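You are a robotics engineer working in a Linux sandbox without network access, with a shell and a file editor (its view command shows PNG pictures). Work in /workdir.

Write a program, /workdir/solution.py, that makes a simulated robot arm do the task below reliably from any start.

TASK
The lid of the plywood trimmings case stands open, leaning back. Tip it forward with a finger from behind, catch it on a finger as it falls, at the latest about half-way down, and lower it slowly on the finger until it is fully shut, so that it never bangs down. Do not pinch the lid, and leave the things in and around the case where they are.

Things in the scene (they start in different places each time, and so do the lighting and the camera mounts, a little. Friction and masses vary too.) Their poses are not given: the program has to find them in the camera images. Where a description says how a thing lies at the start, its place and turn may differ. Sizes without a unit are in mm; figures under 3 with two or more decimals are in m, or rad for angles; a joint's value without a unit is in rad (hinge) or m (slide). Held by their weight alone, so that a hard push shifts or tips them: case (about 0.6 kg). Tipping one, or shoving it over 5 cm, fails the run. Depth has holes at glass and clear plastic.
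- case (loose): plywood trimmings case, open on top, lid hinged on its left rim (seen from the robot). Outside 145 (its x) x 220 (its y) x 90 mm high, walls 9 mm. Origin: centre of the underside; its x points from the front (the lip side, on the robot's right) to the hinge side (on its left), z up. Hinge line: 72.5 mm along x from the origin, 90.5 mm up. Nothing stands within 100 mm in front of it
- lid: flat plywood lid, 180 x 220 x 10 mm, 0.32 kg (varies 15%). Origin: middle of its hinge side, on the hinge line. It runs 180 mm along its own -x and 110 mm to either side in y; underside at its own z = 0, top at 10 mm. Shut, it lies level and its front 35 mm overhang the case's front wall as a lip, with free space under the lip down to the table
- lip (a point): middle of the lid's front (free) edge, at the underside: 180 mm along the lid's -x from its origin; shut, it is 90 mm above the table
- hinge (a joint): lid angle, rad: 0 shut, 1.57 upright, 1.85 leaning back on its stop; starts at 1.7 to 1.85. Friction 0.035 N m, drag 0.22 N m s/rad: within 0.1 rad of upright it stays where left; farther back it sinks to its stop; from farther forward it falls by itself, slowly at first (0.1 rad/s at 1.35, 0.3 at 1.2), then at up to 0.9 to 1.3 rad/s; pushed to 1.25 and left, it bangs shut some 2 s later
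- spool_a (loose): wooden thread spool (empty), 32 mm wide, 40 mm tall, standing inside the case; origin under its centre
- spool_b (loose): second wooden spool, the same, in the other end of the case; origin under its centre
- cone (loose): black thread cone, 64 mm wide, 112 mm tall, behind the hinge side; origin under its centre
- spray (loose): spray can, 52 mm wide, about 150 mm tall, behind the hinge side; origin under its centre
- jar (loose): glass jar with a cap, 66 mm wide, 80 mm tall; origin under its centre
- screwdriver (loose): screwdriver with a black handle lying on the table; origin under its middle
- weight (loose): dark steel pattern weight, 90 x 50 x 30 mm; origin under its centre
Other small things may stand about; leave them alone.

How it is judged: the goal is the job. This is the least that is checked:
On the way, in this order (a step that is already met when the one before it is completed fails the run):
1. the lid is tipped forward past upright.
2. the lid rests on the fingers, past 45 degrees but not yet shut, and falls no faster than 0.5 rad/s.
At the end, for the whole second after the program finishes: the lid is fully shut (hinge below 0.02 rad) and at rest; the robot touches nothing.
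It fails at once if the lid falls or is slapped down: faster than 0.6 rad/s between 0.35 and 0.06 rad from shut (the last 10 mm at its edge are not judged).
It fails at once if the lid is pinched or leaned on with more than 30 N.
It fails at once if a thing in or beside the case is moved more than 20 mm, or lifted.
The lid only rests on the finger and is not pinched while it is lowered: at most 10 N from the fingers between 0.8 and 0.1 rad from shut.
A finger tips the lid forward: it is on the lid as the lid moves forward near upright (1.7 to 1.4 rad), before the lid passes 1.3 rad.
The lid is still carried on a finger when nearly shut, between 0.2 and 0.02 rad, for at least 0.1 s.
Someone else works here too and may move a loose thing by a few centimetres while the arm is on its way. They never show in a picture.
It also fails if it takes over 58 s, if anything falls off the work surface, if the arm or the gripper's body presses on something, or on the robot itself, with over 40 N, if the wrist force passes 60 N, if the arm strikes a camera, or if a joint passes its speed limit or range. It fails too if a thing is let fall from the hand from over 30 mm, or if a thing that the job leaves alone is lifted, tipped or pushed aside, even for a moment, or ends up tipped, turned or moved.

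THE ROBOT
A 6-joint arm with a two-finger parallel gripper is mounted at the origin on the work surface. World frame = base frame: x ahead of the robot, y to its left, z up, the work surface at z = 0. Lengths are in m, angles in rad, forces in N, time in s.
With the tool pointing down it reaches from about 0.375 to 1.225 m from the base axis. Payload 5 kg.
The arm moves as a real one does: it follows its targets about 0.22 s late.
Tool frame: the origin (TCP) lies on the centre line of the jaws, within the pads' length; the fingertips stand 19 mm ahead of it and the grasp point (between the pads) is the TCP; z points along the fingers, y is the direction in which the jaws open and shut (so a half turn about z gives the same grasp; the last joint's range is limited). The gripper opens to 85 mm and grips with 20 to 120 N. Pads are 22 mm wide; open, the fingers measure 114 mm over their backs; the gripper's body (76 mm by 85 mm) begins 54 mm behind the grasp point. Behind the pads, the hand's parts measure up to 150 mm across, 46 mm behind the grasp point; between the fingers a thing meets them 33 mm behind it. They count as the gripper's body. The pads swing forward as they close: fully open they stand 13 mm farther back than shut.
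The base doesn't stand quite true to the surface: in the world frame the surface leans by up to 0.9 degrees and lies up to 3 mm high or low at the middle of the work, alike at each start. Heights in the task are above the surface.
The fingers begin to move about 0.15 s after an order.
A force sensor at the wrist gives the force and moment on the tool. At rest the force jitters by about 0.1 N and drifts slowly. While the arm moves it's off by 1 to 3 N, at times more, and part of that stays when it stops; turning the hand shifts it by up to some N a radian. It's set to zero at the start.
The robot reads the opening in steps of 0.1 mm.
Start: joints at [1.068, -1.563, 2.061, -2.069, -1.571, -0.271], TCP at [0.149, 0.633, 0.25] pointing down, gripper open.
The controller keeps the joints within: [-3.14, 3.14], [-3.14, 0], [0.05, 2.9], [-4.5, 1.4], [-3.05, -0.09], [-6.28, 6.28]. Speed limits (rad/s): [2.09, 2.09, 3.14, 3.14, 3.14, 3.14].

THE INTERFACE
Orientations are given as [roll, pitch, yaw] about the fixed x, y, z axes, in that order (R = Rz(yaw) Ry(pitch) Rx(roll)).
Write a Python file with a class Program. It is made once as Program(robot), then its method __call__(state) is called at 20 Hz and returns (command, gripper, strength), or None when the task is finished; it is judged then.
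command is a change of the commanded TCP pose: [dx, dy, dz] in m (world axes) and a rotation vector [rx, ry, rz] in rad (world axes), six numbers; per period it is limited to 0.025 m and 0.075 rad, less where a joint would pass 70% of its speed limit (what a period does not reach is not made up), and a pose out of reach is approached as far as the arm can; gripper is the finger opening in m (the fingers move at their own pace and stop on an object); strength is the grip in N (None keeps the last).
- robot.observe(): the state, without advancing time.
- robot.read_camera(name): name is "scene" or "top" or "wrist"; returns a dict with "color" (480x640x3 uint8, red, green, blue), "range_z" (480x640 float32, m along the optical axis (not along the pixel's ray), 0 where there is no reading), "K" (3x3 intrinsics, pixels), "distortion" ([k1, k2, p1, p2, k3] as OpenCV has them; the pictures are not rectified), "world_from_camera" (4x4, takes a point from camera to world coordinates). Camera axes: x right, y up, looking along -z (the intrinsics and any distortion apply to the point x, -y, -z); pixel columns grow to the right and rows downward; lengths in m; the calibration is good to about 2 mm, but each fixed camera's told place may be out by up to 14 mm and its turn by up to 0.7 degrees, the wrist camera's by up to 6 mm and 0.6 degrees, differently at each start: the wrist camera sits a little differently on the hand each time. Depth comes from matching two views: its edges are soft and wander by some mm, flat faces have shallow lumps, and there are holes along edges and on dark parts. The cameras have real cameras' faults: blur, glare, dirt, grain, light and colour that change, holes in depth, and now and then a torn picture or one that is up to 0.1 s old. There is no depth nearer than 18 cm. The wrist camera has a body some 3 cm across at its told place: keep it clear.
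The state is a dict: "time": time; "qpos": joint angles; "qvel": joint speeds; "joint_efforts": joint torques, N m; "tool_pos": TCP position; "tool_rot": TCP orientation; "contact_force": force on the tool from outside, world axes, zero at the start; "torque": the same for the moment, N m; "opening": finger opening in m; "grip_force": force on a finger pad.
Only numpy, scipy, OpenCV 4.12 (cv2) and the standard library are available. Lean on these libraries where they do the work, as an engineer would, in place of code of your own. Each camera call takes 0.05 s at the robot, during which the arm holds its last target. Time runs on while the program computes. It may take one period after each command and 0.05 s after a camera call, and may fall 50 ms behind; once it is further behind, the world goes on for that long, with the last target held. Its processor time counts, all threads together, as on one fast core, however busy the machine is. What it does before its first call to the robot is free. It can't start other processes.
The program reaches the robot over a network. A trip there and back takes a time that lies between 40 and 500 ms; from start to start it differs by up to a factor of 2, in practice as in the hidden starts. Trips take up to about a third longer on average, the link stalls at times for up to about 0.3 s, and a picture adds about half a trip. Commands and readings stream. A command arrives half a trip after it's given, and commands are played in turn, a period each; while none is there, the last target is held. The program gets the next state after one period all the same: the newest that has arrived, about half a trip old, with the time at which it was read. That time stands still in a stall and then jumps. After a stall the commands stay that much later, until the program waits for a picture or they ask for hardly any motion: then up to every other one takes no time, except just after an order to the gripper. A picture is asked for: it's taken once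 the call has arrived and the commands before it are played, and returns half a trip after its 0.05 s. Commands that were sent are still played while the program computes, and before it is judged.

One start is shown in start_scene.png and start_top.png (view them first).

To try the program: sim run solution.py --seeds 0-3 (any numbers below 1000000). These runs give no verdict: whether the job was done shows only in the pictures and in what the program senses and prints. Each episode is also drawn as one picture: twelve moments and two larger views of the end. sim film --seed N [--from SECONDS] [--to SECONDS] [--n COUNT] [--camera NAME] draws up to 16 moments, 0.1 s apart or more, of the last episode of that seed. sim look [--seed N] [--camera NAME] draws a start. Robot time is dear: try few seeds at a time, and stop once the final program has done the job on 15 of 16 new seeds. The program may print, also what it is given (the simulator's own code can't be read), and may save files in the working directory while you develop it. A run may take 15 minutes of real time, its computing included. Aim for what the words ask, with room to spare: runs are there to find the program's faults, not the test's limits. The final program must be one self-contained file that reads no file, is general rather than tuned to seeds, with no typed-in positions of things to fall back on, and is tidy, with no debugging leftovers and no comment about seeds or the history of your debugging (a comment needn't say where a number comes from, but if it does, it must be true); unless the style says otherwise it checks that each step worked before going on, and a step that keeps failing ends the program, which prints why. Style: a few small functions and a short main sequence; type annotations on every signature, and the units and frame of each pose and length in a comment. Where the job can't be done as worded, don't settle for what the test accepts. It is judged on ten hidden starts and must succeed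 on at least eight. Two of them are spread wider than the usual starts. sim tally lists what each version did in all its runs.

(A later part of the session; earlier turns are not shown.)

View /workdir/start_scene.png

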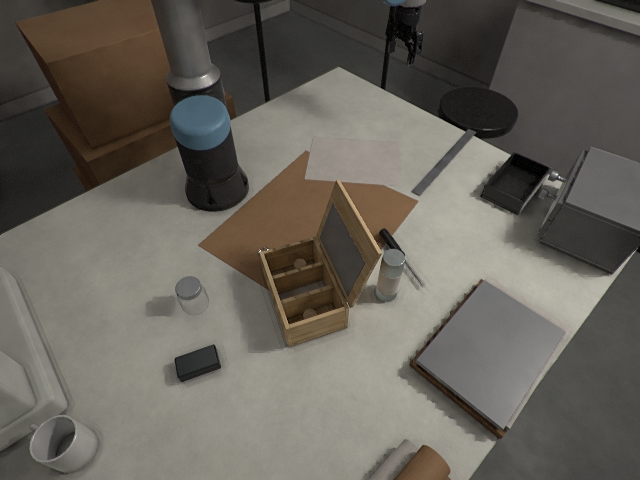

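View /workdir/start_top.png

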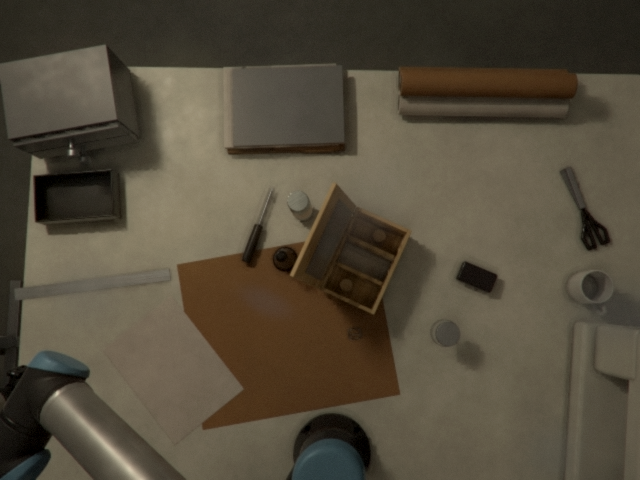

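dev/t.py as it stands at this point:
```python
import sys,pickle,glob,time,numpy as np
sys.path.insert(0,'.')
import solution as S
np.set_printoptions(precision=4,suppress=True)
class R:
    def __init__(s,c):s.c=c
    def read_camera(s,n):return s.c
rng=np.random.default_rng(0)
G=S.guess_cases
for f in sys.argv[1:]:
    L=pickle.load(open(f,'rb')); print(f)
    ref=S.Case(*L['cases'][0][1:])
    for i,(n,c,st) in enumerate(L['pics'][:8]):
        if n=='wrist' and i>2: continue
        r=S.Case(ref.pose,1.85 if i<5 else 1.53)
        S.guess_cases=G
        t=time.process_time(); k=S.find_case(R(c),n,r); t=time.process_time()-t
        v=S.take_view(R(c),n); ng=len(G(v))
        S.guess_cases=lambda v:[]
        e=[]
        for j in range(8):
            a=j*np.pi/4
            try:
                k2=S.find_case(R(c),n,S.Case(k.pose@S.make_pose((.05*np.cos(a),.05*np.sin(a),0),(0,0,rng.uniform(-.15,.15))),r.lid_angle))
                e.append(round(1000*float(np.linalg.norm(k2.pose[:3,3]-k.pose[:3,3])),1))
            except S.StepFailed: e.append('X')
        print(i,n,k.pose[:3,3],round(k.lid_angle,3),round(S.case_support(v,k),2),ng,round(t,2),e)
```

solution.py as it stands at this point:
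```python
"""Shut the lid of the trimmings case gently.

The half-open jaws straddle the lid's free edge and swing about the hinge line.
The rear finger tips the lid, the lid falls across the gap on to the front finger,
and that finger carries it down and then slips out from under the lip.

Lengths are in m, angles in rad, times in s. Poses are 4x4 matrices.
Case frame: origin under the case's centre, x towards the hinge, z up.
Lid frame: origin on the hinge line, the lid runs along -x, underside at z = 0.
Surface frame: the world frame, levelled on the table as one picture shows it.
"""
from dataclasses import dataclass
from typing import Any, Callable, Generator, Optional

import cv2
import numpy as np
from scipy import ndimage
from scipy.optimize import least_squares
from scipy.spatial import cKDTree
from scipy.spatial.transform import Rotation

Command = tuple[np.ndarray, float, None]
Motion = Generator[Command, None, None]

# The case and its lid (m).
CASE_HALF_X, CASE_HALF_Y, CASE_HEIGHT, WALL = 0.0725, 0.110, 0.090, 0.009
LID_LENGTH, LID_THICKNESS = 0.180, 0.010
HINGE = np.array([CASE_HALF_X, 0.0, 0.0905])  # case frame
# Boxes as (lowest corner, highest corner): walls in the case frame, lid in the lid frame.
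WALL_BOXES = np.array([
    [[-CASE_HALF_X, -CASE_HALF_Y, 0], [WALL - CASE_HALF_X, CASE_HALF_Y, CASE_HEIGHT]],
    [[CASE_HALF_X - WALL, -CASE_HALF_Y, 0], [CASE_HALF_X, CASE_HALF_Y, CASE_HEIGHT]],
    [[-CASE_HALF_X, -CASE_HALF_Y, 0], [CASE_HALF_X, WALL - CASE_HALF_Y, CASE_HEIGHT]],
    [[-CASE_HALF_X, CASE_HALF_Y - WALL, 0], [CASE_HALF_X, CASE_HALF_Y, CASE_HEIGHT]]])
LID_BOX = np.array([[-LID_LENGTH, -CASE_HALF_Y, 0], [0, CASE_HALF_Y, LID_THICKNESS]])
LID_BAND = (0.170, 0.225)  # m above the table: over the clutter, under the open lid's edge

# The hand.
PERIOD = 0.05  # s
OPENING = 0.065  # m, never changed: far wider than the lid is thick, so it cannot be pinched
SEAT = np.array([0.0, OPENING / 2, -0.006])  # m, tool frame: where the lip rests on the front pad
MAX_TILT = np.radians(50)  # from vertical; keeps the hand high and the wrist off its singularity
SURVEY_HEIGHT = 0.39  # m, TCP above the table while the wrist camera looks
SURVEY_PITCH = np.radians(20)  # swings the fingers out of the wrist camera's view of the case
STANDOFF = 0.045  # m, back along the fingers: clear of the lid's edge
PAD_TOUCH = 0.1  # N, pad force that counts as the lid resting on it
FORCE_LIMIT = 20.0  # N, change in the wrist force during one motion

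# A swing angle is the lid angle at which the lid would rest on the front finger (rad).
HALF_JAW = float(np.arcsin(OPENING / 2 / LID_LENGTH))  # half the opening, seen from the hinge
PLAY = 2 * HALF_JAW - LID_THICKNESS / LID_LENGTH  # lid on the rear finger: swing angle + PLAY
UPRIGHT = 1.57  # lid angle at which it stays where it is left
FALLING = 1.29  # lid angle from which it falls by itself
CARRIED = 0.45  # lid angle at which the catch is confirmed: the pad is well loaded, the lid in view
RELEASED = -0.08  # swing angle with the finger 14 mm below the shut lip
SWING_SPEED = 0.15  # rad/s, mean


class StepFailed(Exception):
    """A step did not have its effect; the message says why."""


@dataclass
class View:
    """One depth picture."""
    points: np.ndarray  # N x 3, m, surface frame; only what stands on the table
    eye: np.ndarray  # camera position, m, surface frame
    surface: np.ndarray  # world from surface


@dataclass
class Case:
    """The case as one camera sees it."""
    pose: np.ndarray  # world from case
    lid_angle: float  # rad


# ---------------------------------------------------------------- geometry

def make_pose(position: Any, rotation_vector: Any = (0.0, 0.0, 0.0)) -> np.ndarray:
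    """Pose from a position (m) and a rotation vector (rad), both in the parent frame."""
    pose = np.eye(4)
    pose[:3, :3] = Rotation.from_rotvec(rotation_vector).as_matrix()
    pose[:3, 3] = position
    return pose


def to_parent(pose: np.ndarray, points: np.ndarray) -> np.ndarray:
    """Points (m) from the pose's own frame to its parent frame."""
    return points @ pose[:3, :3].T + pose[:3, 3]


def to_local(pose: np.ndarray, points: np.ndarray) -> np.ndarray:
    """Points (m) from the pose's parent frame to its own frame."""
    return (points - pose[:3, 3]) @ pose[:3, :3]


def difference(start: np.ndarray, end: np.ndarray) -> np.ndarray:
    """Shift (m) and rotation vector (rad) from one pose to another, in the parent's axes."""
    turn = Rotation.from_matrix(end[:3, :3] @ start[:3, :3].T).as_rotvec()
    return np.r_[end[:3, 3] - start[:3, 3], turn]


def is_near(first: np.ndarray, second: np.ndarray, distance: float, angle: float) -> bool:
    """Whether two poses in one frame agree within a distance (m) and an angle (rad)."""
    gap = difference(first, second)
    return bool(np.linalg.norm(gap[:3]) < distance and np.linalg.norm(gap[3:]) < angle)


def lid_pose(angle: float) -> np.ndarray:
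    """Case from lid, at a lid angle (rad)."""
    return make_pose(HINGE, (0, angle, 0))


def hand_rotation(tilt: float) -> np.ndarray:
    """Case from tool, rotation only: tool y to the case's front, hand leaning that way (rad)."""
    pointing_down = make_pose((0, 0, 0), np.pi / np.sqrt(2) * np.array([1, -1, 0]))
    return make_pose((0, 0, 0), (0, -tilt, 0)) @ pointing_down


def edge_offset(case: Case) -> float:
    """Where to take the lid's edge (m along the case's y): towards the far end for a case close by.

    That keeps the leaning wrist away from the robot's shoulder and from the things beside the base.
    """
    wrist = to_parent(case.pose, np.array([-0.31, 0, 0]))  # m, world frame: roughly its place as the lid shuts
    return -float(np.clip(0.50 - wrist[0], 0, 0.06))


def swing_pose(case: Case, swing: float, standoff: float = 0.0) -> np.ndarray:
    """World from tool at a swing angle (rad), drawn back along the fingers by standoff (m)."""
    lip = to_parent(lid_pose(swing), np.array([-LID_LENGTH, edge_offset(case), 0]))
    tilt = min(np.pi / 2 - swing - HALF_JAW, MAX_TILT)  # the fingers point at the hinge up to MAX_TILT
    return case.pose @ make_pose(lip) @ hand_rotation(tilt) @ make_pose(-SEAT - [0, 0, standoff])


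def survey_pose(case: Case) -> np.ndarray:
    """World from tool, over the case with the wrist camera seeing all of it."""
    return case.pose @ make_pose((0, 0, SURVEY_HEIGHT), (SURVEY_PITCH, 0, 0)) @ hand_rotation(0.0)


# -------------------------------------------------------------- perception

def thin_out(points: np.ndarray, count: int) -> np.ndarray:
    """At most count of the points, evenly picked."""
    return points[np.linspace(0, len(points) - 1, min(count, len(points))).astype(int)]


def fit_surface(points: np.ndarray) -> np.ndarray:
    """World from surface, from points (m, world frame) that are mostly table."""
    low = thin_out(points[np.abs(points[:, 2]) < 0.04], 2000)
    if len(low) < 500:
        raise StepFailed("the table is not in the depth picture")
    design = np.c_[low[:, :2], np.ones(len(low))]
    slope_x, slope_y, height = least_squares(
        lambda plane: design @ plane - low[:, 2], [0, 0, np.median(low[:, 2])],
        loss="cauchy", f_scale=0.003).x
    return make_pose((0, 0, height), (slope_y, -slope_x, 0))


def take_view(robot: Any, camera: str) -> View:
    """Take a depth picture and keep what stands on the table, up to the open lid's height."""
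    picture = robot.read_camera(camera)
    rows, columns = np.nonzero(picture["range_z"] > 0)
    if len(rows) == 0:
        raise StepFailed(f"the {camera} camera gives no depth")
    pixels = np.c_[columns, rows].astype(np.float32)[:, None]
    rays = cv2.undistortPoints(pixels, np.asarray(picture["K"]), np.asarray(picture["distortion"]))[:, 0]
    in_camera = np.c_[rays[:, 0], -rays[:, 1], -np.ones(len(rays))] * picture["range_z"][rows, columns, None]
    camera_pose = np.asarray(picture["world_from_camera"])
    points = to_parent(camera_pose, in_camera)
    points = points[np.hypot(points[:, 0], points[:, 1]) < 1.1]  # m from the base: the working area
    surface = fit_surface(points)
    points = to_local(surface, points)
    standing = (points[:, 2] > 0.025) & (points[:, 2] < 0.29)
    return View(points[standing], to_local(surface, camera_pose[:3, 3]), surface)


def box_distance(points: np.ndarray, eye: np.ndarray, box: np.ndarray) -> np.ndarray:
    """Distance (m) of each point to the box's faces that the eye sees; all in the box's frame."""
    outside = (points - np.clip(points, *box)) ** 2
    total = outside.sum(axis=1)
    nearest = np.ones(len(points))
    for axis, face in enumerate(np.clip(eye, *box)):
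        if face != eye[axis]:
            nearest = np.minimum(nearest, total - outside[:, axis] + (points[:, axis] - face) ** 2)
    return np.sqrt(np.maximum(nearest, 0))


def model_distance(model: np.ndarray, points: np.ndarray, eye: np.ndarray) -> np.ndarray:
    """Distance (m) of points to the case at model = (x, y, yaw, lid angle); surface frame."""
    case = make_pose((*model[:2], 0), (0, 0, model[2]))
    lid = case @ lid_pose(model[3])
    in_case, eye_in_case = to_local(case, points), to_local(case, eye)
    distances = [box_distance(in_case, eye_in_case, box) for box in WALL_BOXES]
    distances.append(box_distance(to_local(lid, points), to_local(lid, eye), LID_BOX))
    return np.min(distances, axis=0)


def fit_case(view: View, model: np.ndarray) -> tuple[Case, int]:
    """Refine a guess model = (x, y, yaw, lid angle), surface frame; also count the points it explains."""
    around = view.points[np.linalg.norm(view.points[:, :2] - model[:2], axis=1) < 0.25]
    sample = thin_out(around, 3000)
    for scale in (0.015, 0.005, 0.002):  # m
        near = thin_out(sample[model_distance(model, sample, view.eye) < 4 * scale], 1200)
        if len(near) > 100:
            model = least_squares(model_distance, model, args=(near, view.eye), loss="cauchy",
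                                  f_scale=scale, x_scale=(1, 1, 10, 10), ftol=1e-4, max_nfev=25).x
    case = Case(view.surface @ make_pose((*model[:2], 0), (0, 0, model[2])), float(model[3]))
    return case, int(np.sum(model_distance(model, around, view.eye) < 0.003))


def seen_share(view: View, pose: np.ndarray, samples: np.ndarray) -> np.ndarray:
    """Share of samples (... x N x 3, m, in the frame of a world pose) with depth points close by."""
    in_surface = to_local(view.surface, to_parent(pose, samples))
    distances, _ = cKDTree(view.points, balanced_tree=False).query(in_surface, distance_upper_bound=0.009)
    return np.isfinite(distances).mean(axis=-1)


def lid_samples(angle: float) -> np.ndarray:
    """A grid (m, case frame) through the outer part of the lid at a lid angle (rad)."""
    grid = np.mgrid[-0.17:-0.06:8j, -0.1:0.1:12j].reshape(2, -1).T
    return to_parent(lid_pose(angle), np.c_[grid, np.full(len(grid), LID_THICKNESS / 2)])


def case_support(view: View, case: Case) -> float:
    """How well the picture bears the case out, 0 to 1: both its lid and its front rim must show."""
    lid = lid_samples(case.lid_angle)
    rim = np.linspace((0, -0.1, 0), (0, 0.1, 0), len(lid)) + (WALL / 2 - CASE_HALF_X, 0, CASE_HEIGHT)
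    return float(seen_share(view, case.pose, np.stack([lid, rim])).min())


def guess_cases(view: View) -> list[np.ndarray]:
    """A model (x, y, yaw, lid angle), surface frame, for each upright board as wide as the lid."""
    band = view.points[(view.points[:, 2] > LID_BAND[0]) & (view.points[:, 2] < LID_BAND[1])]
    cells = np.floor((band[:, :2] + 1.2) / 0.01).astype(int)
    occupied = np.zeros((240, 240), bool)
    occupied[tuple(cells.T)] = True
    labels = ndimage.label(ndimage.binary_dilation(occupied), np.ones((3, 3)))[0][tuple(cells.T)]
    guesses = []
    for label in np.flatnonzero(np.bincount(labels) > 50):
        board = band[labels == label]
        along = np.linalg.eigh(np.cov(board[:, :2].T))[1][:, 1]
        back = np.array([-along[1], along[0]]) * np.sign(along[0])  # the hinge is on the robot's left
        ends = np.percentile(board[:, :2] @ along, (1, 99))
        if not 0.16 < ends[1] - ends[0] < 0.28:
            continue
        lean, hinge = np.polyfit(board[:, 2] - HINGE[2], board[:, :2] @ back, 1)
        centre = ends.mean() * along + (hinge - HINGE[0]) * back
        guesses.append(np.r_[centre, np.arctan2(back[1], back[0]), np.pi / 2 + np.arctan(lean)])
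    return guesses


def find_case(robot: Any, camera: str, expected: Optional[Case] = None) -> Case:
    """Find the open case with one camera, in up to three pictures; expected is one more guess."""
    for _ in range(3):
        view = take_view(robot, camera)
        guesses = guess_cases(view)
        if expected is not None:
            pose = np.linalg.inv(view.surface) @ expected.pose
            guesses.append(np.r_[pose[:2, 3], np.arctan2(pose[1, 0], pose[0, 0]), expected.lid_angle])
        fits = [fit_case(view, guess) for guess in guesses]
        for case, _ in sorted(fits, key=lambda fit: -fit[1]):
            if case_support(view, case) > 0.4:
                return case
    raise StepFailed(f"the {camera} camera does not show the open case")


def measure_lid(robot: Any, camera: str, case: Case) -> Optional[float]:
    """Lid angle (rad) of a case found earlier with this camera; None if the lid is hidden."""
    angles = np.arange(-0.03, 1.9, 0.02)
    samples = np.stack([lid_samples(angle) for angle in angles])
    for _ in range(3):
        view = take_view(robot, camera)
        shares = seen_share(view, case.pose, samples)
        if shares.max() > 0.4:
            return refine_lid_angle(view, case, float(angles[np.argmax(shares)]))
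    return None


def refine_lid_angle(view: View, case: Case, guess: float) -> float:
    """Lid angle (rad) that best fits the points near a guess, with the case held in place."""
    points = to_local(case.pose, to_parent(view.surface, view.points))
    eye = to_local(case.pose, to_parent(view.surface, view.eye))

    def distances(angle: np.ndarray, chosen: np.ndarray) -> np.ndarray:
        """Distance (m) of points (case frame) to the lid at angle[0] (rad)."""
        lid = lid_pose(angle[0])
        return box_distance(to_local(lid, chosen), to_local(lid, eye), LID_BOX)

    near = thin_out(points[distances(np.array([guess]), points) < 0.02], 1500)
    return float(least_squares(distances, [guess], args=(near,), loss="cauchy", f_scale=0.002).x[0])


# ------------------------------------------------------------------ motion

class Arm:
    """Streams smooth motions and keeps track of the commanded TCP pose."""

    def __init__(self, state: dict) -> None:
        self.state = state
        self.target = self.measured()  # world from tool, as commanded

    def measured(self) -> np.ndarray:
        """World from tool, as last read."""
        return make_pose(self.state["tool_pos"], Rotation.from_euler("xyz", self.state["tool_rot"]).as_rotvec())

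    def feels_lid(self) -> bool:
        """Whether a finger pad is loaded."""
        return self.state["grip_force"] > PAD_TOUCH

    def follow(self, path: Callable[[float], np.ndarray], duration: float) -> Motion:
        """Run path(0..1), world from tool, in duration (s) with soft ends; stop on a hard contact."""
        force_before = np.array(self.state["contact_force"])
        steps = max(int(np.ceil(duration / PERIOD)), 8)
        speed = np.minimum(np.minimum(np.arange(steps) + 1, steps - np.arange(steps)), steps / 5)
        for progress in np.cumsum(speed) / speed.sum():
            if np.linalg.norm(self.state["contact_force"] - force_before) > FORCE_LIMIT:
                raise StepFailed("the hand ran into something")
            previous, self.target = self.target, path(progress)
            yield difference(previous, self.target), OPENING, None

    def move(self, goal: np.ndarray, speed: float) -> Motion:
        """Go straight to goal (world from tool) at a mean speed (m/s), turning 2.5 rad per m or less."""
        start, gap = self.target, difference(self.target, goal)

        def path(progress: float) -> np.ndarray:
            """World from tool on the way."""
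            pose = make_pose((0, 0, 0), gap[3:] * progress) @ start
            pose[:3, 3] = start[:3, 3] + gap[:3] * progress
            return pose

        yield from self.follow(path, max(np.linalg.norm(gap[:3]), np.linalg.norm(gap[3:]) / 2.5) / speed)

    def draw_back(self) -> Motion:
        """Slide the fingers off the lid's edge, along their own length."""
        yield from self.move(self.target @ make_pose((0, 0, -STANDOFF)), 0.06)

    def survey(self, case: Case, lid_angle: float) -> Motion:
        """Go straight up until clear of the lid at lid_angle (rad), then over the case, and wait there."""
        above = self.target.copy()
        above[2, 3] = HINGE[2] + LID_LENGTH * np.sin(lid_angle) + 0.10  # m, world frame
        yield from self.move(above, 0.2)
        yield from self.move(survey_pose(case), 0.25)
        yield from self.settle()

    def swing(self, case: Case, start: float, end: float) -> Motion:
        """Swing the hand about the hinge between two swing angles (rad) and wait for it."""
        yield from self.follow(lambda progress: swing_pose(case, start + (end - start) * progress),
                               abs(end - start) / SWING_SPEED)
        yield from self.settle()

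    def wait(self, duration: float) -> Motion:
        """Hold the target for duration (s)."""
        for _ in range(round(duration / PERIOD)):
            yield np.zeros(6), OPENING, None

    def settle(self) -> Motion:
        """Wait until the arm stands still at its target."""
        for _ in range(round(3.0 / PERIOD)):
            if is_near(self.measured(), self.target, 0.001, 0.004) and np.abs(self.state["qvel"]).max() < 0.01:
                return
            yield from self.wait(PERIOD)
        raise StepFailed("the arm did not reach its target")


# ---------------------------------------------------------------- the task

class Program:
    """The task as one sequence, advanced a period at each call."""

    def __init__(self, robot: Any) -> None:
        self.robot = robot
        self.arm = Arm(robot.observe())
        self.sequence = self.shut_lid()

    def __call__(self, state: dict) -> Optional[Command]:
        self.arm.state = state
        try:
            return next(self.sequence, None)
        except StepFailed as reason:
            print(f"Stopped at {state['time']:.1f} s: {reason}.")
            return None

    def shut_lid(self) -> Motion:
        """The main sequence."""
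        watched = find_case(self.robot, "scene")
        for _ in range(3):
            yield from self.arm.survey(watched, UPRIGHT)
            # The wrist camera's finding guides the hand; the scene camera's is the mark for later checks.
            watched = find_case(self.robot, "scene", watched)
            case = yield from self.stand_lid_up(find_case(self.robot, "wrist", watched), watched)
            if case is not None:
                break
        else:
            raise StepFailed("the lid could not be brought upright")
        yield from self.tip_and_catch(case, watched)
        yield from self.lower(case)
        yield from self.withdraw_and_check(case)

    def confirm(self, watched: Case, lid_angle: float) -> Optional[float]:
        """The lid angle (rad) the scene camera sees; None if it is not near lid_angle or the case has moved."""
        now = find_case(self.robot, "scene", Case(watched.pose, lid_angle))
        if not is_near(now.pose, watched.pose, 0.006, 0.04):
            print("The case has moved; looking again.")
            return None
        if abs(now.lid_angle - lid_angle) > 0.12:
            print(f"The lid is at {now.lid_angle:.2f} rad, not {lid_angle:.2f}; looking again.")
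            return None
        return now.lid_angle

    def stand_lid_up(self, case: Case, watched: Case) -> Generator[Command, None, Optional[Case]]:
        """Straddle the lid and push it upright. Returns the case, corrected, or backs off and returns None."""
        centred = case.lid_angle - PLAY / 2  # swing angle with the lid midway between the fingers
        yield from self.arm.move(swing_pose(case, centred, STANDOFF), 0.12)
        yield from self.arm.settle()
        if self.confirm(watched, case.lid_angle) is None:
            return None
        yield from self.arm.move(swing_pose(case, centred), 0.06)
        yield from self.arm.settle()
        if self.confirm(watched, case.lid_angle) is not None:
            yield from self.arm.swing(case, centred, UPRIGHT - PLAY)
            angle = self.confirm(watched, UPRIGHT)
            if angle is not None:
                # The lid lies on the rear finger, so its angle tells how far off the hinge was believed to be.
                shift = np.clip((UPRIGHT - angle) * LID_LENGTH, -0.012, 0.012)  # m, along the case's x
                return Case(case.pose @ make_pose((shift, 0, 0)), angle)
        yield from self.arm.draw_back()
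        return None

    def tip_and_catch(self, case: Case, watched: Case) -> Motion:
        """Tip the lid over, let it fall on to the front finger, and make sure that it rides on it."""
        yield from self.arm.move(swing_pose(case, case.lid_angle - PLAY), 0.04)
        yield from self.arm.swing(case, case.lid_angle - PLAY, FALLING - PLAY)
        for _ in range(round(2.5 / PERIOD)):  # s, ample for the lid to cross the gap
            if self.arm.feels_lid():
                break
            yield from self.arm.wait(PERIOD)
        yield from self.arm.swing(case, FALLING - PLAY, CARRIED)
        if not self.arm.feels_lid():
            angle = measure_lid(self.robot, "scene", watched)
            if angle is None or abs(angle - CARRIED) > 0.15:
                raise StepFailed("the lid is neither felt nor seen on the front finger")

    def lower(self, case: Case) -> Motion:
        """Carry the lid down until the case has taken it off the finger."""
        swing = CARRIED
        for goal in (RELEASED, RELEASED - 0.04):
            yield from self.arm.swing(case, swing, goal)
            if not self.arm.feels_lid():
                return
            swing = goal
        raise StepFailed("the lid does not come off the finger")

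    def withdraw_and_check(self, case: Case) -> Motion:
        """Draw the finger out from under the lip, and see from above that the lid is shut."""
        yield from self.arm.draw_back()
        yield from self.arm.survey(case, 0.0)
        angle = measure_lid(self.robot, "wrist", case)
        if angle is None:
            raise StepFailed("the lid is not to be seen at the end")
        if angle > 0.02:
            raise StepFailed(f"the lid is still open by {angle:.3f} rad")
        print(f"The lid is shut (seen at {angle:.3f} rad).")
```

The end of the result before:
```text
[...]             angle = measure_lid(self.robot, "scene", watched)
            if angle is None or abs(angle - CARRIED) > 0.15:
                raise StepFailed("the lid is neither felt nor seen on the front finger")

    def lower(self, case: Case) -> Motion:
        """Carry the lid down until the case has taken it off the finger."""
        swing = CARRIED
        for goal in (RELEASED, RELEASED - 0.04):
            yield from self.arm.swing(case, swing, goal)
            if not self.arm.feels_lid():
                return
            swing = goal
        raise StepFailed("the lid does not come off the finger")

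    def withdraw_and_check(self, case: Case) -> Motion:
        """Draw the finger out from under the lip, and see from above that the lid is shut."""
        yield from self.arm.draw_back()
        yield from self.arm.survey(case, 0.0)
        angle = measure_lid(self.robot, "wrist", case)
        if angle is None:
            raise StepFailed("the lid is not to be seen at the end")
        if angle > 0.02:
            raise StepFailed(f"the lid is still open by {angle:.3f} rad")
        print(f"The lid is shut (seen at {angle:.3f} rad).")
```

```bash
cd /workdir; python3 - <<'E'
s=open('solution.py').read()
def rep(a,b):
    global s
    assert s.count(a)==1,a
    s=s.replace(a,b)
def between(a,b,new):
    global s
    i=s.index(a); j=s.index(b,i) if b else len(s)
    s=s[:i]+new+s[j:]
between("def seen_share(","def guess_cases",'''def is_seen(view: View, case: Case, samples: np.ndarray) -> np.ndarray:
    """For each of the samples (... x 3, m, case frame), whether a depth point lies close by."""
    in_surface = to_local(view.surface, to_parent(case.pose, samples))
    distances, _ = cKDTree(view.points, balanced_tree=False).query(in_surface, distance_upper_bound=0.009)
    return np.isfinite(distances)


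def lid_samples(angle: float) -> np.ndarray:
    """A grid (outwards x along the hinge x 3, m, case frame) in the outer part of the lid at angle (rad)."""
    x, y = np.mgrid[-0.17:-0.06:8j, -0.106:0.106:12j]
    return to_parent(lid_pose(angle), np.dstack([x, y, np.full_like(x, LID_THICKNESS / 2)]))


def case_support(view: View, case: Case) -> float:
    """How well the picture bears the case out, 0 to 1: both its lid and its front rim must show."""
    rim_line = np.linspace((0, -0.1, 0), (0, 0.1, 0), 40) + (WALL / 2 - CASE_HALF_X, 0, CASE_HEIGHT)
    rim = is_seen(view, case, rim_line)
    lid = is_seen(view, case, lid_samples(case.lid_angle))
    lid_share = max(lid.mean(), lid[:, 0].mean(), lid[:, -1].mean())  # edge-on, only an end of it shows
    return float(min(rim.mean(), lid_share))


''')
rep("shares = seen_share(view, case.pose, samples)","shares = is_seen(view, case, samples).mean(axis=(1, 2))")
rep('''at a mean speed (m/s), turning 2.5 rad per m or less."""''','''at a mean speed (m/s); slower if it must turn far."""''')
rep('''        yield from self.follow(path, max(np.linalg.norm(gap[:3]), np.linalg.norm(gap[3:]) / 2.5) / speed)
''','''        length = max(np.linalg.norm(gap[:3]), 0.4 * np.linalg.norm(gap[3:]))  # m; a radian counts as 0.4 m
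        yield from self.follow(path, length / speed)
''')
rep('''    cells = np.floor((band[:, :2] + 1.2) / 0.01).astype(int)
''','''    cells = np.floor((band[:, :2] + 1.2) / 0.01).astype(int)  # 10 mm cells, 1.2 m to each side of the base
''')
rep('''        print(f"The lid is shut (seen at {angle:.3f} rad).")''','''        print(f"The lid is shut (seen at {angle:.3f} rad).")''')
rep('''        for _ in range(round(2.5 / PERIOD)):  # s, ample for the lid to cross the gap
            if self.arm.feels_lid():
''','''        for _ in range(round(2.5 / PERIOD)):  # s, ample for the lid to cross the gap
            if self.arm.feels_lid():
                print(f"The lid is caught at about {FALLING - PLAY:.1f} rad.")
''')
open('solution.py','w').write(s)
E
cat > dev/t.py <<'E'
import sys,pickle,numpy as np
sys.path.insert(0,'.')
import solution as S
class R:
    def __init__(s,c):s.c=c
    def read_camera(s,n):return s.c
for f in sys.argv[1:]:
    L=pickle.load(open(f,'rb')); ref=S.Case(*L['cases'][0][1:]); good=[];bad=[0]
    for i,(n,c,st) in enumerate(L['pics'][:6]):
        v=S.take_view(R(c),n)
        for g in S.guess_cases(v):
            k,_=S.fit_case(v,g)
            if not S.is_near(k.pose,ref.pose,.04,.1): bad.append(S.case_support(v,k))
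        k=S.find_case(R(c),n,S.Case(ref.pose,1.85 if i<5 else 1.55)); good.append(round(S.case_support(v,k),2))
    n,c,_=L['pics'][-1]; W=[x for x in L['cases'] if x[0]=='wrist'][-1]
    print(good,'false',len(bad)-1,max(bad),S.measure_lid(R(c),n,S.Case(*W[1:])))
E
python3 dev/t.py data/r*
```

View /workdir/pics/part_1_29.png

```text
[1.0, 1.0, 1.0, 1.0, 1.0, 1.0] false 0 0 1.6129266831673237
[1.0, 1.0, 1.0, 1.0, 1.0, 1.0] false 1 0 -0.0001655217521152422
[1.0, 1.0, 1.0, 1.0, 1.0, 1.0] false 0 0 -0.005300737619518284
[1.0, 1.0, 1.0, 1.0, 1.0, 1.0] false 0 0 -0.003414065942641556
[1.0, 1.0, 1.0, 1.0, 1.0, 1.0] false 1 0 -0.0025074243884476762
[1.0, 1.0, 1.0, 1.0, 1.0, 1.0] false 3 0 -5.738461107193677e-05
[1.0, 1.0, 1.0, 1.0, 1.0, 1.0] false 1 0 -0.002371753571929958
[1.0, 1.0, 1.0, 1.0, 1.0, 1.0] false 0 0 -0.001957791890797453
[1.0, 1.0, 1.0, 1.0, 1.0, 1.0] false 4 0 -0.0015571963855715166
[1.0, 1.0, 1.0, 1.0, 1.0, 1.0] false 1 0 -0.00274446649690817
[1.0, 1.0, 1.0, 1.0, 1.0, 1.0] false 1 0 -0.0016882265129314492
[1.0, 1.0, 1.0, 0.95, 1.0, 1.0] false 3 0 -0.0014888280463632097
[1.0, 1.0, 1.0, 1.0, 1.0, 1.0] false 0 0 0.0005189973773702926
[1.0, 1.0, 1.0, 1.0, 1.0, 1.0] false 0 0 -0.003323939433978651
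[1.0, 1.0, 1.0, 1.0, 1.0, 1.0] false 4 0 -0.0010403688440584987
[1.0, 1.0, 1.0, 1.0, 1.0, 1.0] false 0 0 0.00026298563154419734
[1.0, 1.0, 1.0, 1.0, 1.0, 1.0] false 1 0 -0.0034056798991662428
```

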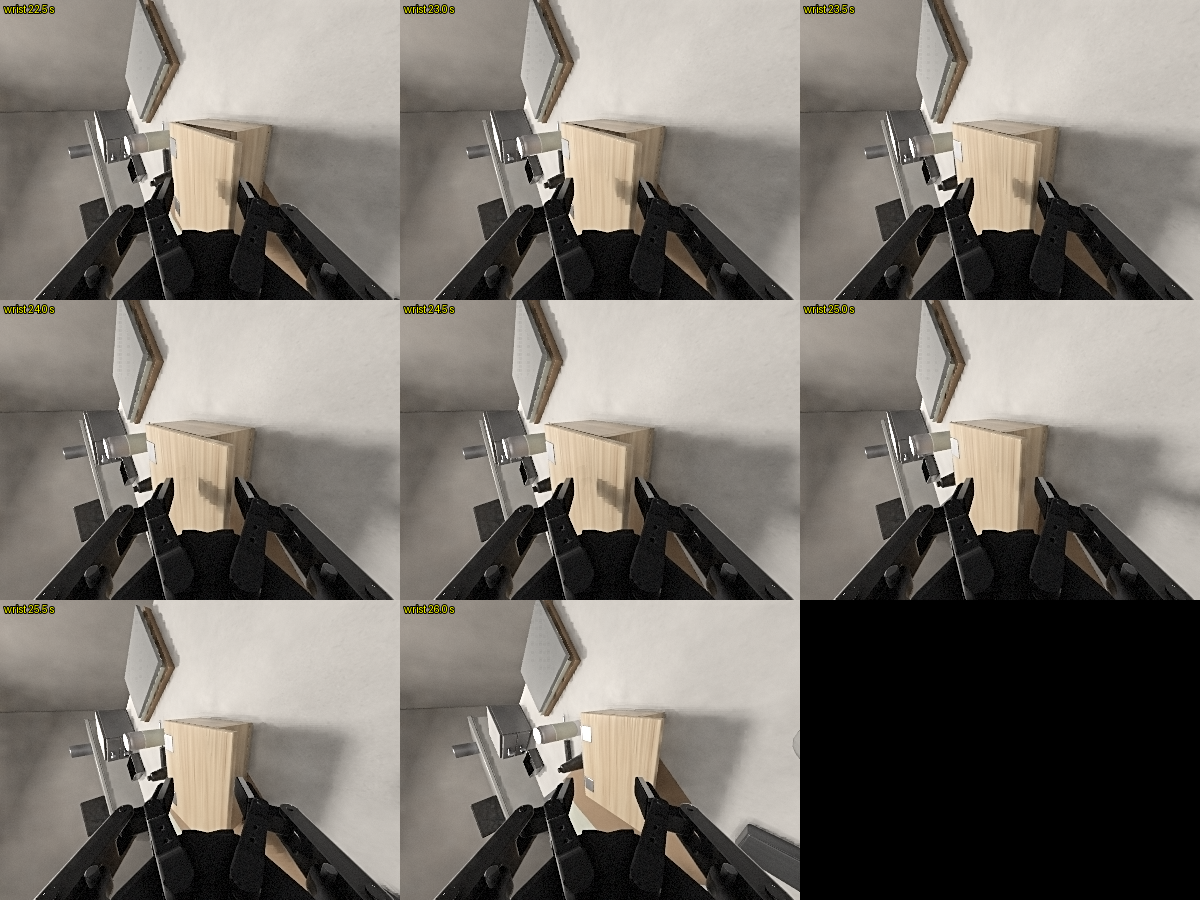

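```bash
cd /workdir; python3 - <<'E'
s=open('solution.py').read()
def rep(a,b):
    global s
    assert s.count(a)==1,a
    s=s.replace(a,b)
rep('''as commanded

''','''as commanded
        self.last_touch = self.target  # world from tool, when a pad was last loaded

    def update(self, state: dict) -> None:
        """Take in the newest readings."""
        self.state = state
        if self.feels_lid():
            self.last_touch = self.measured()

''')
rep("        self.arm.state = state\n","        self.arm.update(state)\n")
rep('''see from above that the lid is shut."""''','''check that the lid is shut and was carried all the way."""''')
rep('''        print(f"The lid is shut (seen at {angle:.3f} rad).")''','''        lip = to_local(case.pose, to_parent(self.arm.last_touch, SEAT)) - HINGE  # m, from the hinge, case axes
        let_go = np.arctan2(lip[2], -lip[0])  # rad
        if let_go > 0.06:
            raise StepFailed(f"the lid is shut, but was last felt on the finger at {let_go:.2f} rad")
        print(f"The lid is shut (seen at {angle:.3f} rad); it was felt on the finger down to {let_go:.3f} rad.")''')
open('solution.py','w').write(s)
E
sim run solution.py --seeds 100-103
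```

```text
seed 100: ran (27.71 s, 0.44 s of it while the program computed)
  peaks (forces smoothed over 0.04 s; joint_speed as a share of its limit): {'wrist_N': 1.85, 'joint_speed': 0.31}
  printed:
    The lid is caught at about 1.0 rad.
    The lid is shut (seen at -0.005 rad); it was felt on the finger down to -0.005 rad.
seed 101: ran (27.96 s, 0.57 s of it while the program computed)
  peaks (forces smoothed over 0.04 s; joint_speed as a share of its limit): {'wrist_N': 2.32, 'joint_speed': 0.34}
  printed:
    The lid is caught at about 1.0 rad.
    The lid is shut (seen at -0.000 rad); it was felt on the finger down to -0.001 rad.
seed 102: ran (27.56 s, 0.53 s of it while the program computed)
  peaks (forces smoothed over 0.04 s; joint_speed as a share of its limit): {'wrist_N': 1.4, 'joint_speed': 0.32}
  printed:
    The lid is caught at about 1.0 rad.
    The lid is shut (seen at -0.001 rad); it was felt on the finger down to 0.044 rad.
seed 103: ran (27.98 s, 0.62 s of it while the program computed)
  peaks (forces smoothed over 0.04 s; joint_speed as a share of its limit): {'wrist_N': 1.34, 'joint_speed': 0.35}
  printed:
    The lid is caught at about 1.0 rad.
    The lid is shut (seen at -0.002 rad); it was felt on the finger down to 0.009 rad.
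seed 100 drawn, picture: /workdir/pics/film_23_100.png
seed 101 drawn, picture: /workdir/pics/film_23_101.png
seed 102 drawn, picture: /workdir/pics/film_23_102.png
seed 103 drawn, picture: /workdir/pics/film_23_103.png
4 run
```

```bash
cd /workdir; sim film --seed 102 --from 21.3 --to 23.3 --n 12 --camera wrist; cat solution.py dev/tail.py > dev/logged.py; sim run dev/logged.py --seeds 102-102
```

```text
picture: /workdir/pics/part_2_102.png
seed 102: ran (27.89 s, 0.89 s of it while the program computed)
  peaks (forces smoothed over 0.04 s; joint_speed as a share of its limit): {'wrist_N': 1.4, 'joint_speed': 0.32}
  printed:
    0.2 scene [0.5504 0.0486 0.0074] -0.298 1.855 sup 1.0
    4.5 scene [0.5498 0.0489 0.0075] -0.298 1.851 sup 1.0
    4.8 wrist [ 0.5601  0.0445 -0.0026] -0.304 1.854 sup 1.0
    7.0 scene [0.5496 0.0486 0.0073] -0.298 1.855 sup 1.0
    8.5 scene [0.5499 0.0485 0.0074] -0.302 1.851 sup 1.0
    12.0 scene [0.5502 0.049  0.0075] -0.299 1.564 sup 1.0
    The lid is caught at about 1.0 rad.
    26.5 lid wrist -0.0018074818693073014
    The lid is shut (seen at -0.002 rad); it was felt on the finger down to 0.035 rad.
    pad [(9.9, 'on', 1.532), (14.3, 'off', 1.01), (15.6, 'on', 0.988), (22.2, 'off', 0.026)] max 0.47739586676470935 offset -0.03269662162991521
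    /workdir/data/r1799219898334335684.pkl
seed 102 drawn, picture: /workdir/pics/film_24_102.png
1 run
```

View /workdir/pics/part_2_102.png

```bash
cd /workdir; python3 - <<'E'
import pickle,numpy as np,glob
L=pickle.load(open('/workdir/data/r1799219898334335684.pkl','rb'))
print([(round(s['time'],2),round(s['grip_force'],2),round(float(s['tool_pos'][2]),4)) for s in L['st'] if 21<s['time']<22.6])
for f in sorted(glob.glob('data/r*')):
    L=pickle.load(open(f,'rb'));W=[x for x in L['cases'] if x[0]=='wrist'][-1]
    on=[s for s in L['st'] if s['grip_force']>.05][-1]
    w=on['opening']; from scipy.spatial.transform import Rotation as R
    p=on['tool_pos']+R.from_euler('xyz',on['tool_rot']).apply([0,w/2,-.005 if w<.062 else -.006])
    print(np.round(W[1][:3,3],4),np.round(W[1][:2,2],4),np.round(p,4))
E
```

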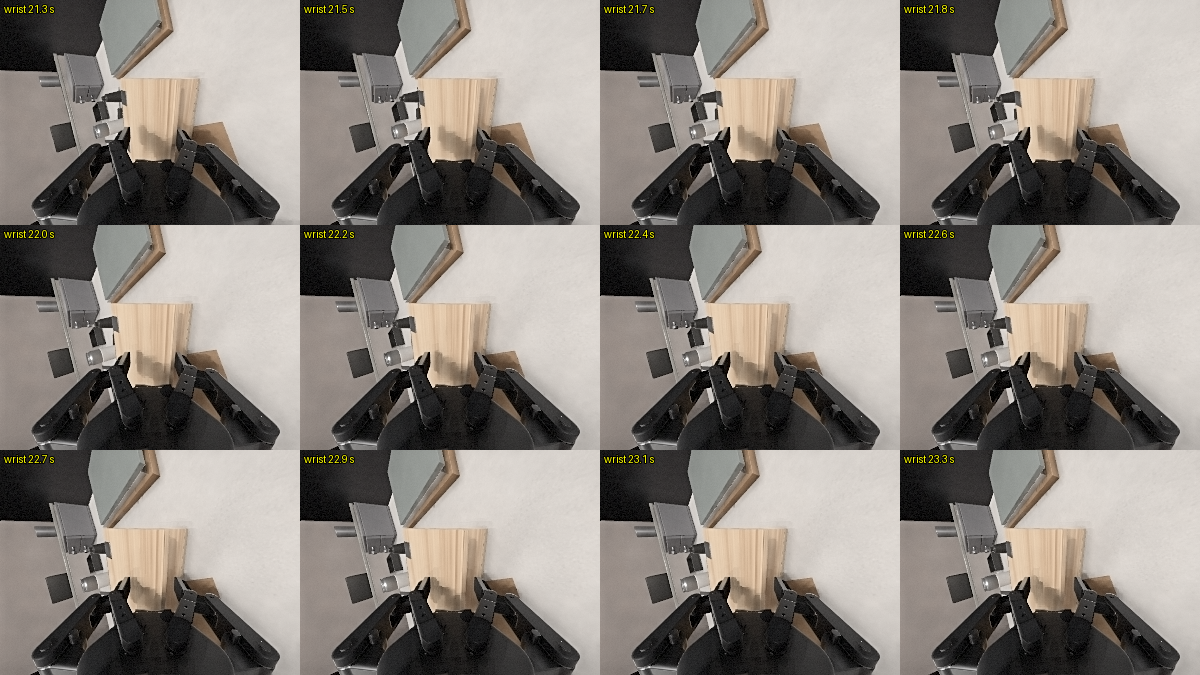

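```text
[(21.03, 0.39, 0.151), (21.08, 0.39, 0.1493), (21.13, 0.39, 0.1477), (21.18, 0.39, 0.1461), (21.23, 0.39, 0.1445), (21.28, 0.39, 0.1429), (21.33, 0.39, 0.1413), (21.38, 0.39, 0.1396), (21.43, 0.39, 0.138), (21.48, 0.39, 0.1364), (21.53, 0.39, 0.1347), (21.58, 0.39, 0.1331), (21.63, 0.39, 0.1314), (21.68, 0.39, 0.1298), (21.73, 0.39, 0.1282), (21.78, 0.39, 0.1265), (21.83, 0.39, 0.1249), (21.88, 0.39, 0.1232), (21.93, 0.39, 0.1216), (21.98, 0.39, 0.12), (22.03, 0.39, 0.1183), (22.08, 0.39, 0.1167), (22.13, 0.39, 0.115), (22.18, 0.0, 0.1134), (22.23, 0.0, 0.1118), (22.28, 0.0, 0.1101), (22.33, 0.0, 0.1085), (22.38, 0.0, 0.1069), (22.43, 0.0, 0.1053), (22.48, 0.0, 0.1039), (22.53, 0.0, 0.1025), (22.58, 0.0, 0.1012)]
[ 0.5414 -0.0428  0.0039] [-0.0155  0.0012] [ 0.5364 -0.0265  0.2652]
[0.4517 0.0977 0.0031] [-0.0122 -0.0075] [ 0.4831 -0.0056  0.0918]
[0.5321 0.0101 0.0006] [-0.0154 -0.0024] [ 0.5331 -0.0975  0.0954]
[ 0.5415 -0.0427  0.004 ] [-0.0157  0.001 ] [ 0.5468 -0.1498  0.0962]
[ 0.476  -0.0208  0.004 ] [-0.0115 -0.0085] [ 0.5098 -0.1234  0.0937]
[ 0.5645 -0.0781 -0.0027] [-0.0122 -0.0098] [ 0.5413 -0.184   0.0933]
[ 0.5337 -0.098   0.0063] [-0.0113 -0.0083] [ 0.547  -0.2053  0.0952]
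[ 0.5423 -0.0441  0.0042] [-0.0087 -0.0062] [ 0.5294 -0.1515  0.0928]
[ 0.4873 -0.1027 -0.0018] [-0.0189 -0.0089] [ 0.4407 -0.2011  0.0883]
[0.4609 0.0384 0.0014] [-0.0189 -0.0149] [ 0.5136 -0.0555  0.0933]
[ 5.355e-01  5.450e-02 -1.000e-04] [-0.0244 -0.0078] [ 0.5913 -0.0364  0.0939]
[ 0.4588 -0.0411  0.0055] [-0.0179 -0.0095] [ 0.3997 -0.1327  0.0922]
[ 0.5826 -0.2331  0.0007] [-0.0154  0.0052] [ 0.5982 -0.3386  0.0982]
[0.4672 0.1546 0.0063] [-0.0132 -0.0082] [0.4958 0.0505 0.0944]
[ 0.459  -0.0411  0.0055] [-0.0182 -0.0096] [ 0.4504 -0.165   0.0938]
[ 0.5827 -0.2332  0.0008] [-0.0155  0.0054] [ 0.5973 -0.3317  0.095 ]
[ 0.5221 -0.153   0.0034] [-0.0157  0.0002] [ 0.5153 -0.259   0.0935]
[ 0.5601  0.0445 -0.0026] [-0.0137 -0.0023] [ 0.5578 -0.0668  0.0938]
```

```bash
cd /workdir; sim run solution.py --seeds 104-109; sim run solution.py --seeds 110-115; sim tally
```

```text
seed 104: ran (27.5 s, 0.48 s of it while the program computed)
  peaks (forces smoothed over 0.04 s; joint_speed as a share of its limit): {'wrist_N': 2.31, 'joint_speed': 0.3}
  printed:
    The lid is caught at about 1.0 rad.
    The lid is shut (seen at -0.004 rad); it was felt on the finger down to -0.006 rad.
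seed 105: ran (27.77 s, 0.47 s of it while the program computed)
  peaks (forces smoothed over 0.04 s; joint_speed as a share of its limit): {'wrist_N': 1.65, 'joint_speed': 0.3}
  printed:
    The lid is caught at about 1.0 rad.
    The lid is shut (seen at -0.002 rad); it was felt on the finger down to 0.004 rad.
seed 106: ran (28.54 s, 0.55 s of it while the program computed)
  peaks (forces smoothed over 0.04 s; joint_speed as a share of its limit): {'wrist_N': 2.04, 'joint_speed': 0.33}
  printed:
    The lid is caught at about 1.0 rad.
    The lid is shut (seen at -0.001 rad); it was felt on the finger down to 0.007 rad.
seed 107: ran (27.72 s, 0.47 s of it while the program computed)
  peaks (forces smoothed over 0.04 s; joint_speed as a share of its limit): {'wrist_N': 1.34, 'joint_speed': 0.32}
  printed:
    The lid is caught at about 1.0 rad.
    The lid is shut (seen at -0.003 rad); it was felt on the finger down to 0.016 rad.
seed 108: ran (28.04 s, 0.42 s of it while the program computed)
  peaks (forces smoothed over 0.04 s; joint_speed as a share of its limit): {'wrist_N': 1.34, 'joint_speed': 0.34}
  printed:
    The lid is caught at about 1.0 rad.
    The lid is shut (seen at 0.001 rad); it was felt on the finger down to 0.015 rad.
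seed 109: ran (27.37 s, 0.44 s of it while the program computed)
  peaks (forces smoothed over 0.04 s; joint_speed as a share of its limit): {'wrist_N': 1.36, 'joint_speed': 0.32}
  printed:
    The lid is caught at about 1.0 rad.
    The lid is shut (seen at -0.004 rad); it was felt on the finger down to 0.008 rad.
seed 104 drawn, picture: /workdir/pics/film_30_104.png
seed 105 drawn, picture: /workdir/pics/film_30_105.png
seed 106 drawn, picture: /workdir/pics/film_30_106.png
seed 107 drawn, picture: /workdir/pics/film_30_107.png
seed 108 drawn, picture: /workdir/pics/film_30_108.png
seed 109 drawn, picture: /workdir/pics/film_30_109.png
6 run
seed 110: ran (27.46 s, 0.56 s of it while the program computed)
  peaks (forces smoothed over 0.04 s; joint_speed as a share of its limit): {'wrist_N': 1.8, 'joint_speed': 0.29}
  printed:
    The lid is caught at about 1.0 rad.
    The lid is shut (seen at -0.001 rad); it was felt on the finger down to -0.011 rad.
seed 111: ran (28.59 s, 0.48 s of it while the program computed)
  peaks (forces smoothed over 0.04 s; joint_speed as a share of its limit): {'wrist_N': 1.33, 'joint_speed': 0.38}
  printed:
    The lid is caught at about 1.0 rad.
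    The lid is shut (seen at 0.002 rad); it was felt on the finger down to 0.002 rad.
seed 112: ran (27.57 s, 0.42 s of it while the program computed)
  peaks (forces smoothed over 0.04 s; joint_speed as a share of its limit): {'wrist_N': 1.43, 'joint_speed': 0.31}
  printed:
    The lid is caught at about 1.0 rad.
    The lid is shut (seen at -0.003 rad); it was felt on the finger down to 0.001 rad.
seed 113: ran (28.03 s, 0.39 s of it while the program computed)
  peaks (forces smoothed over 0.04 s; joint_speed as a share of its limit): {'wrist_N': 1.63, 'joint_speed': 0.38}
  printed:
    The lid is caught at about 1.0 rad.
    The lid is shut (seen at -0.002 rad); it was felt on the finger down to 0.011 rad.
seed 114: ran (28.12 s, 0.56 s of it while the program computed)
  peaks (forces smoothed over 0.04 s; joint_speed as a share of its limit): {'wrist_N': 1.46, 'joint_speed': 0.38}
  printed:
    The lid is caught at about 1.0 rad.
    The lid is shut (seen at 0.001 rad); it was felt on the finger down to 0.025 rad.
seed 115: ran (28.14 s, 0.47 s of it while the program computed)
  peaks (forces smoothed over 0.04 s; joint_speed as a share of its limit): {'wrist_N': 1.31, 'joint_speed': 0.32}
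  printed:
    The lid is caught at about 1.0 rad.
    The lid is shut (seen at -0.002 rad); it was felt on the finger down to 0.038 rad.
seed 110 drawn, picture: /workdir/pics/film_36_110.png
seed 111 drawn, picture: /workdir/pics/film_36_111.png
seed 112 drawn, picture: /workdir/pics/film_36_112.png
seed 113 drawn, picture: /workdir/pics/film_36_113.png
seed 114 drawn, picture: /workdir/pics/film_36_114.png
seed 115 drawn, picture: /workdir/pics/film_36_115.png
6 run
version 1, dev/grab.py: 2 runs, on seeds 1-2; peak wrist force 1 N, highest fall 0 mm, largest shift of a thing to be left alone 0 mm
version 2, dev/logged.py: 2 runs, on seeds 1-2; peak wrist force 2 N, highest fall 0 mm, largest shift of a thing to be left alone 1 mm
version 3, dev/logged.py: 6 runs, on seeds 2-7; peak wrist force 2 N, highest fall 0 mm, largest shift of a thing to be left alone 1 mm
version 4, dev/retry.py: 1 runs, on seeds 24; peak wrist force 2 N, highest fall 0 mm, largest shift of a thing to be left alone 0 mm
version 5, dev/logged.py: 5 runs, on seeds 12,28-31; peak wrist force 2 N, highest fall 0 mm, largest shift of a thing to be left alone 1 mm
version 6, dev/logged.py: 3 runs, on seeds 21,29,31; peak wrist force 2 N, highest fall 0 mm, largest shift of a thing to be left alone 2 mm
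version 7, solution.py as it stands: 16 runs, on seeds 100-115; peak wrist force 2 N, highest fall 0 mm, largest shift of a thing to be left alone 1 mm
version 8, dev/logged.py: 1 runs, on seeds 102; peak wrist force 1 N, highest fall 0 mm, largest shift of a thing to be left alone 0 mm
```

```bash
cd /workdir; python3 -c "
import cv2,glob,numpy as np
im=[]
for s in range(100,116):
    i=cv2.imread(sorted(glob.glob(f'pics/film_*_{s}.png'))[0]); t=np.vstack([i[0:225,0:300],i[450:675,900:1200]]).copy(); cv2.putText(t,str(s),(220,25),0,.8,(0,0,255),2); im.append(t[:,50:290])
cv2.imwrite('m.png',np.vstack([np.hstack(im[:8]),np.hstack(im[8:])]))"; rm -rf data __pycache__; grep -n -i "seed\|debug" solution.py; wc -l solution.py
```

View /workdir/m.png

```text
479 solution.py
```

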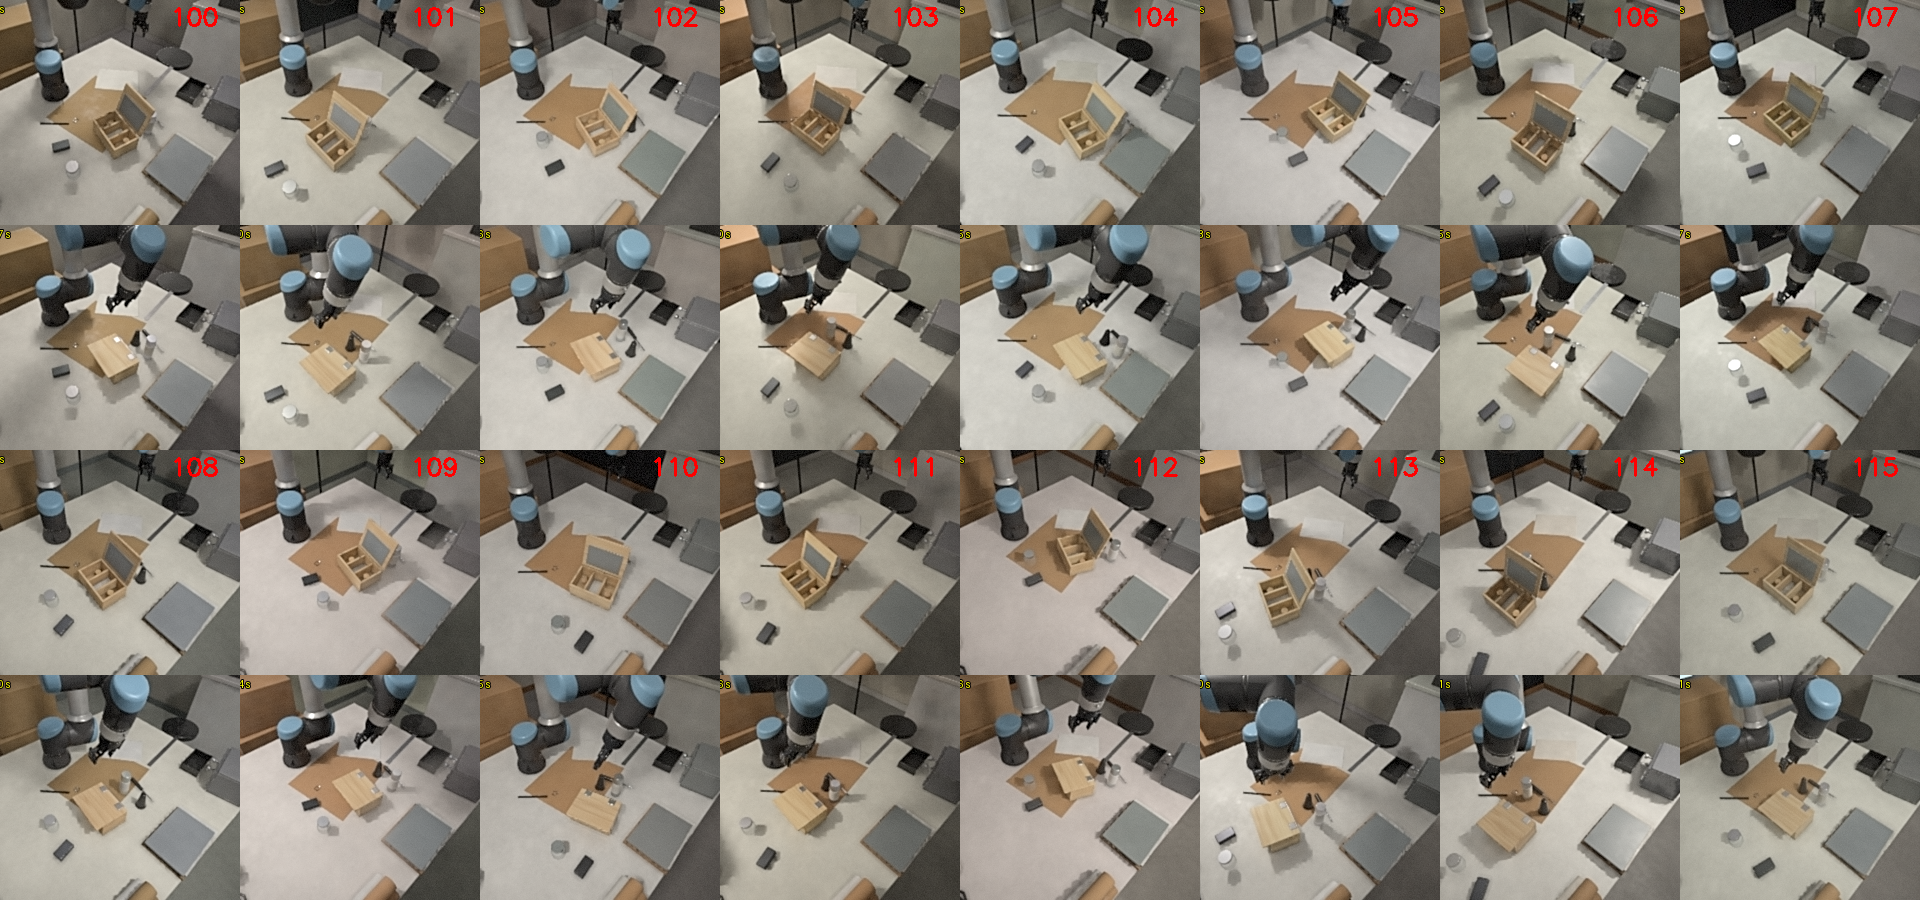

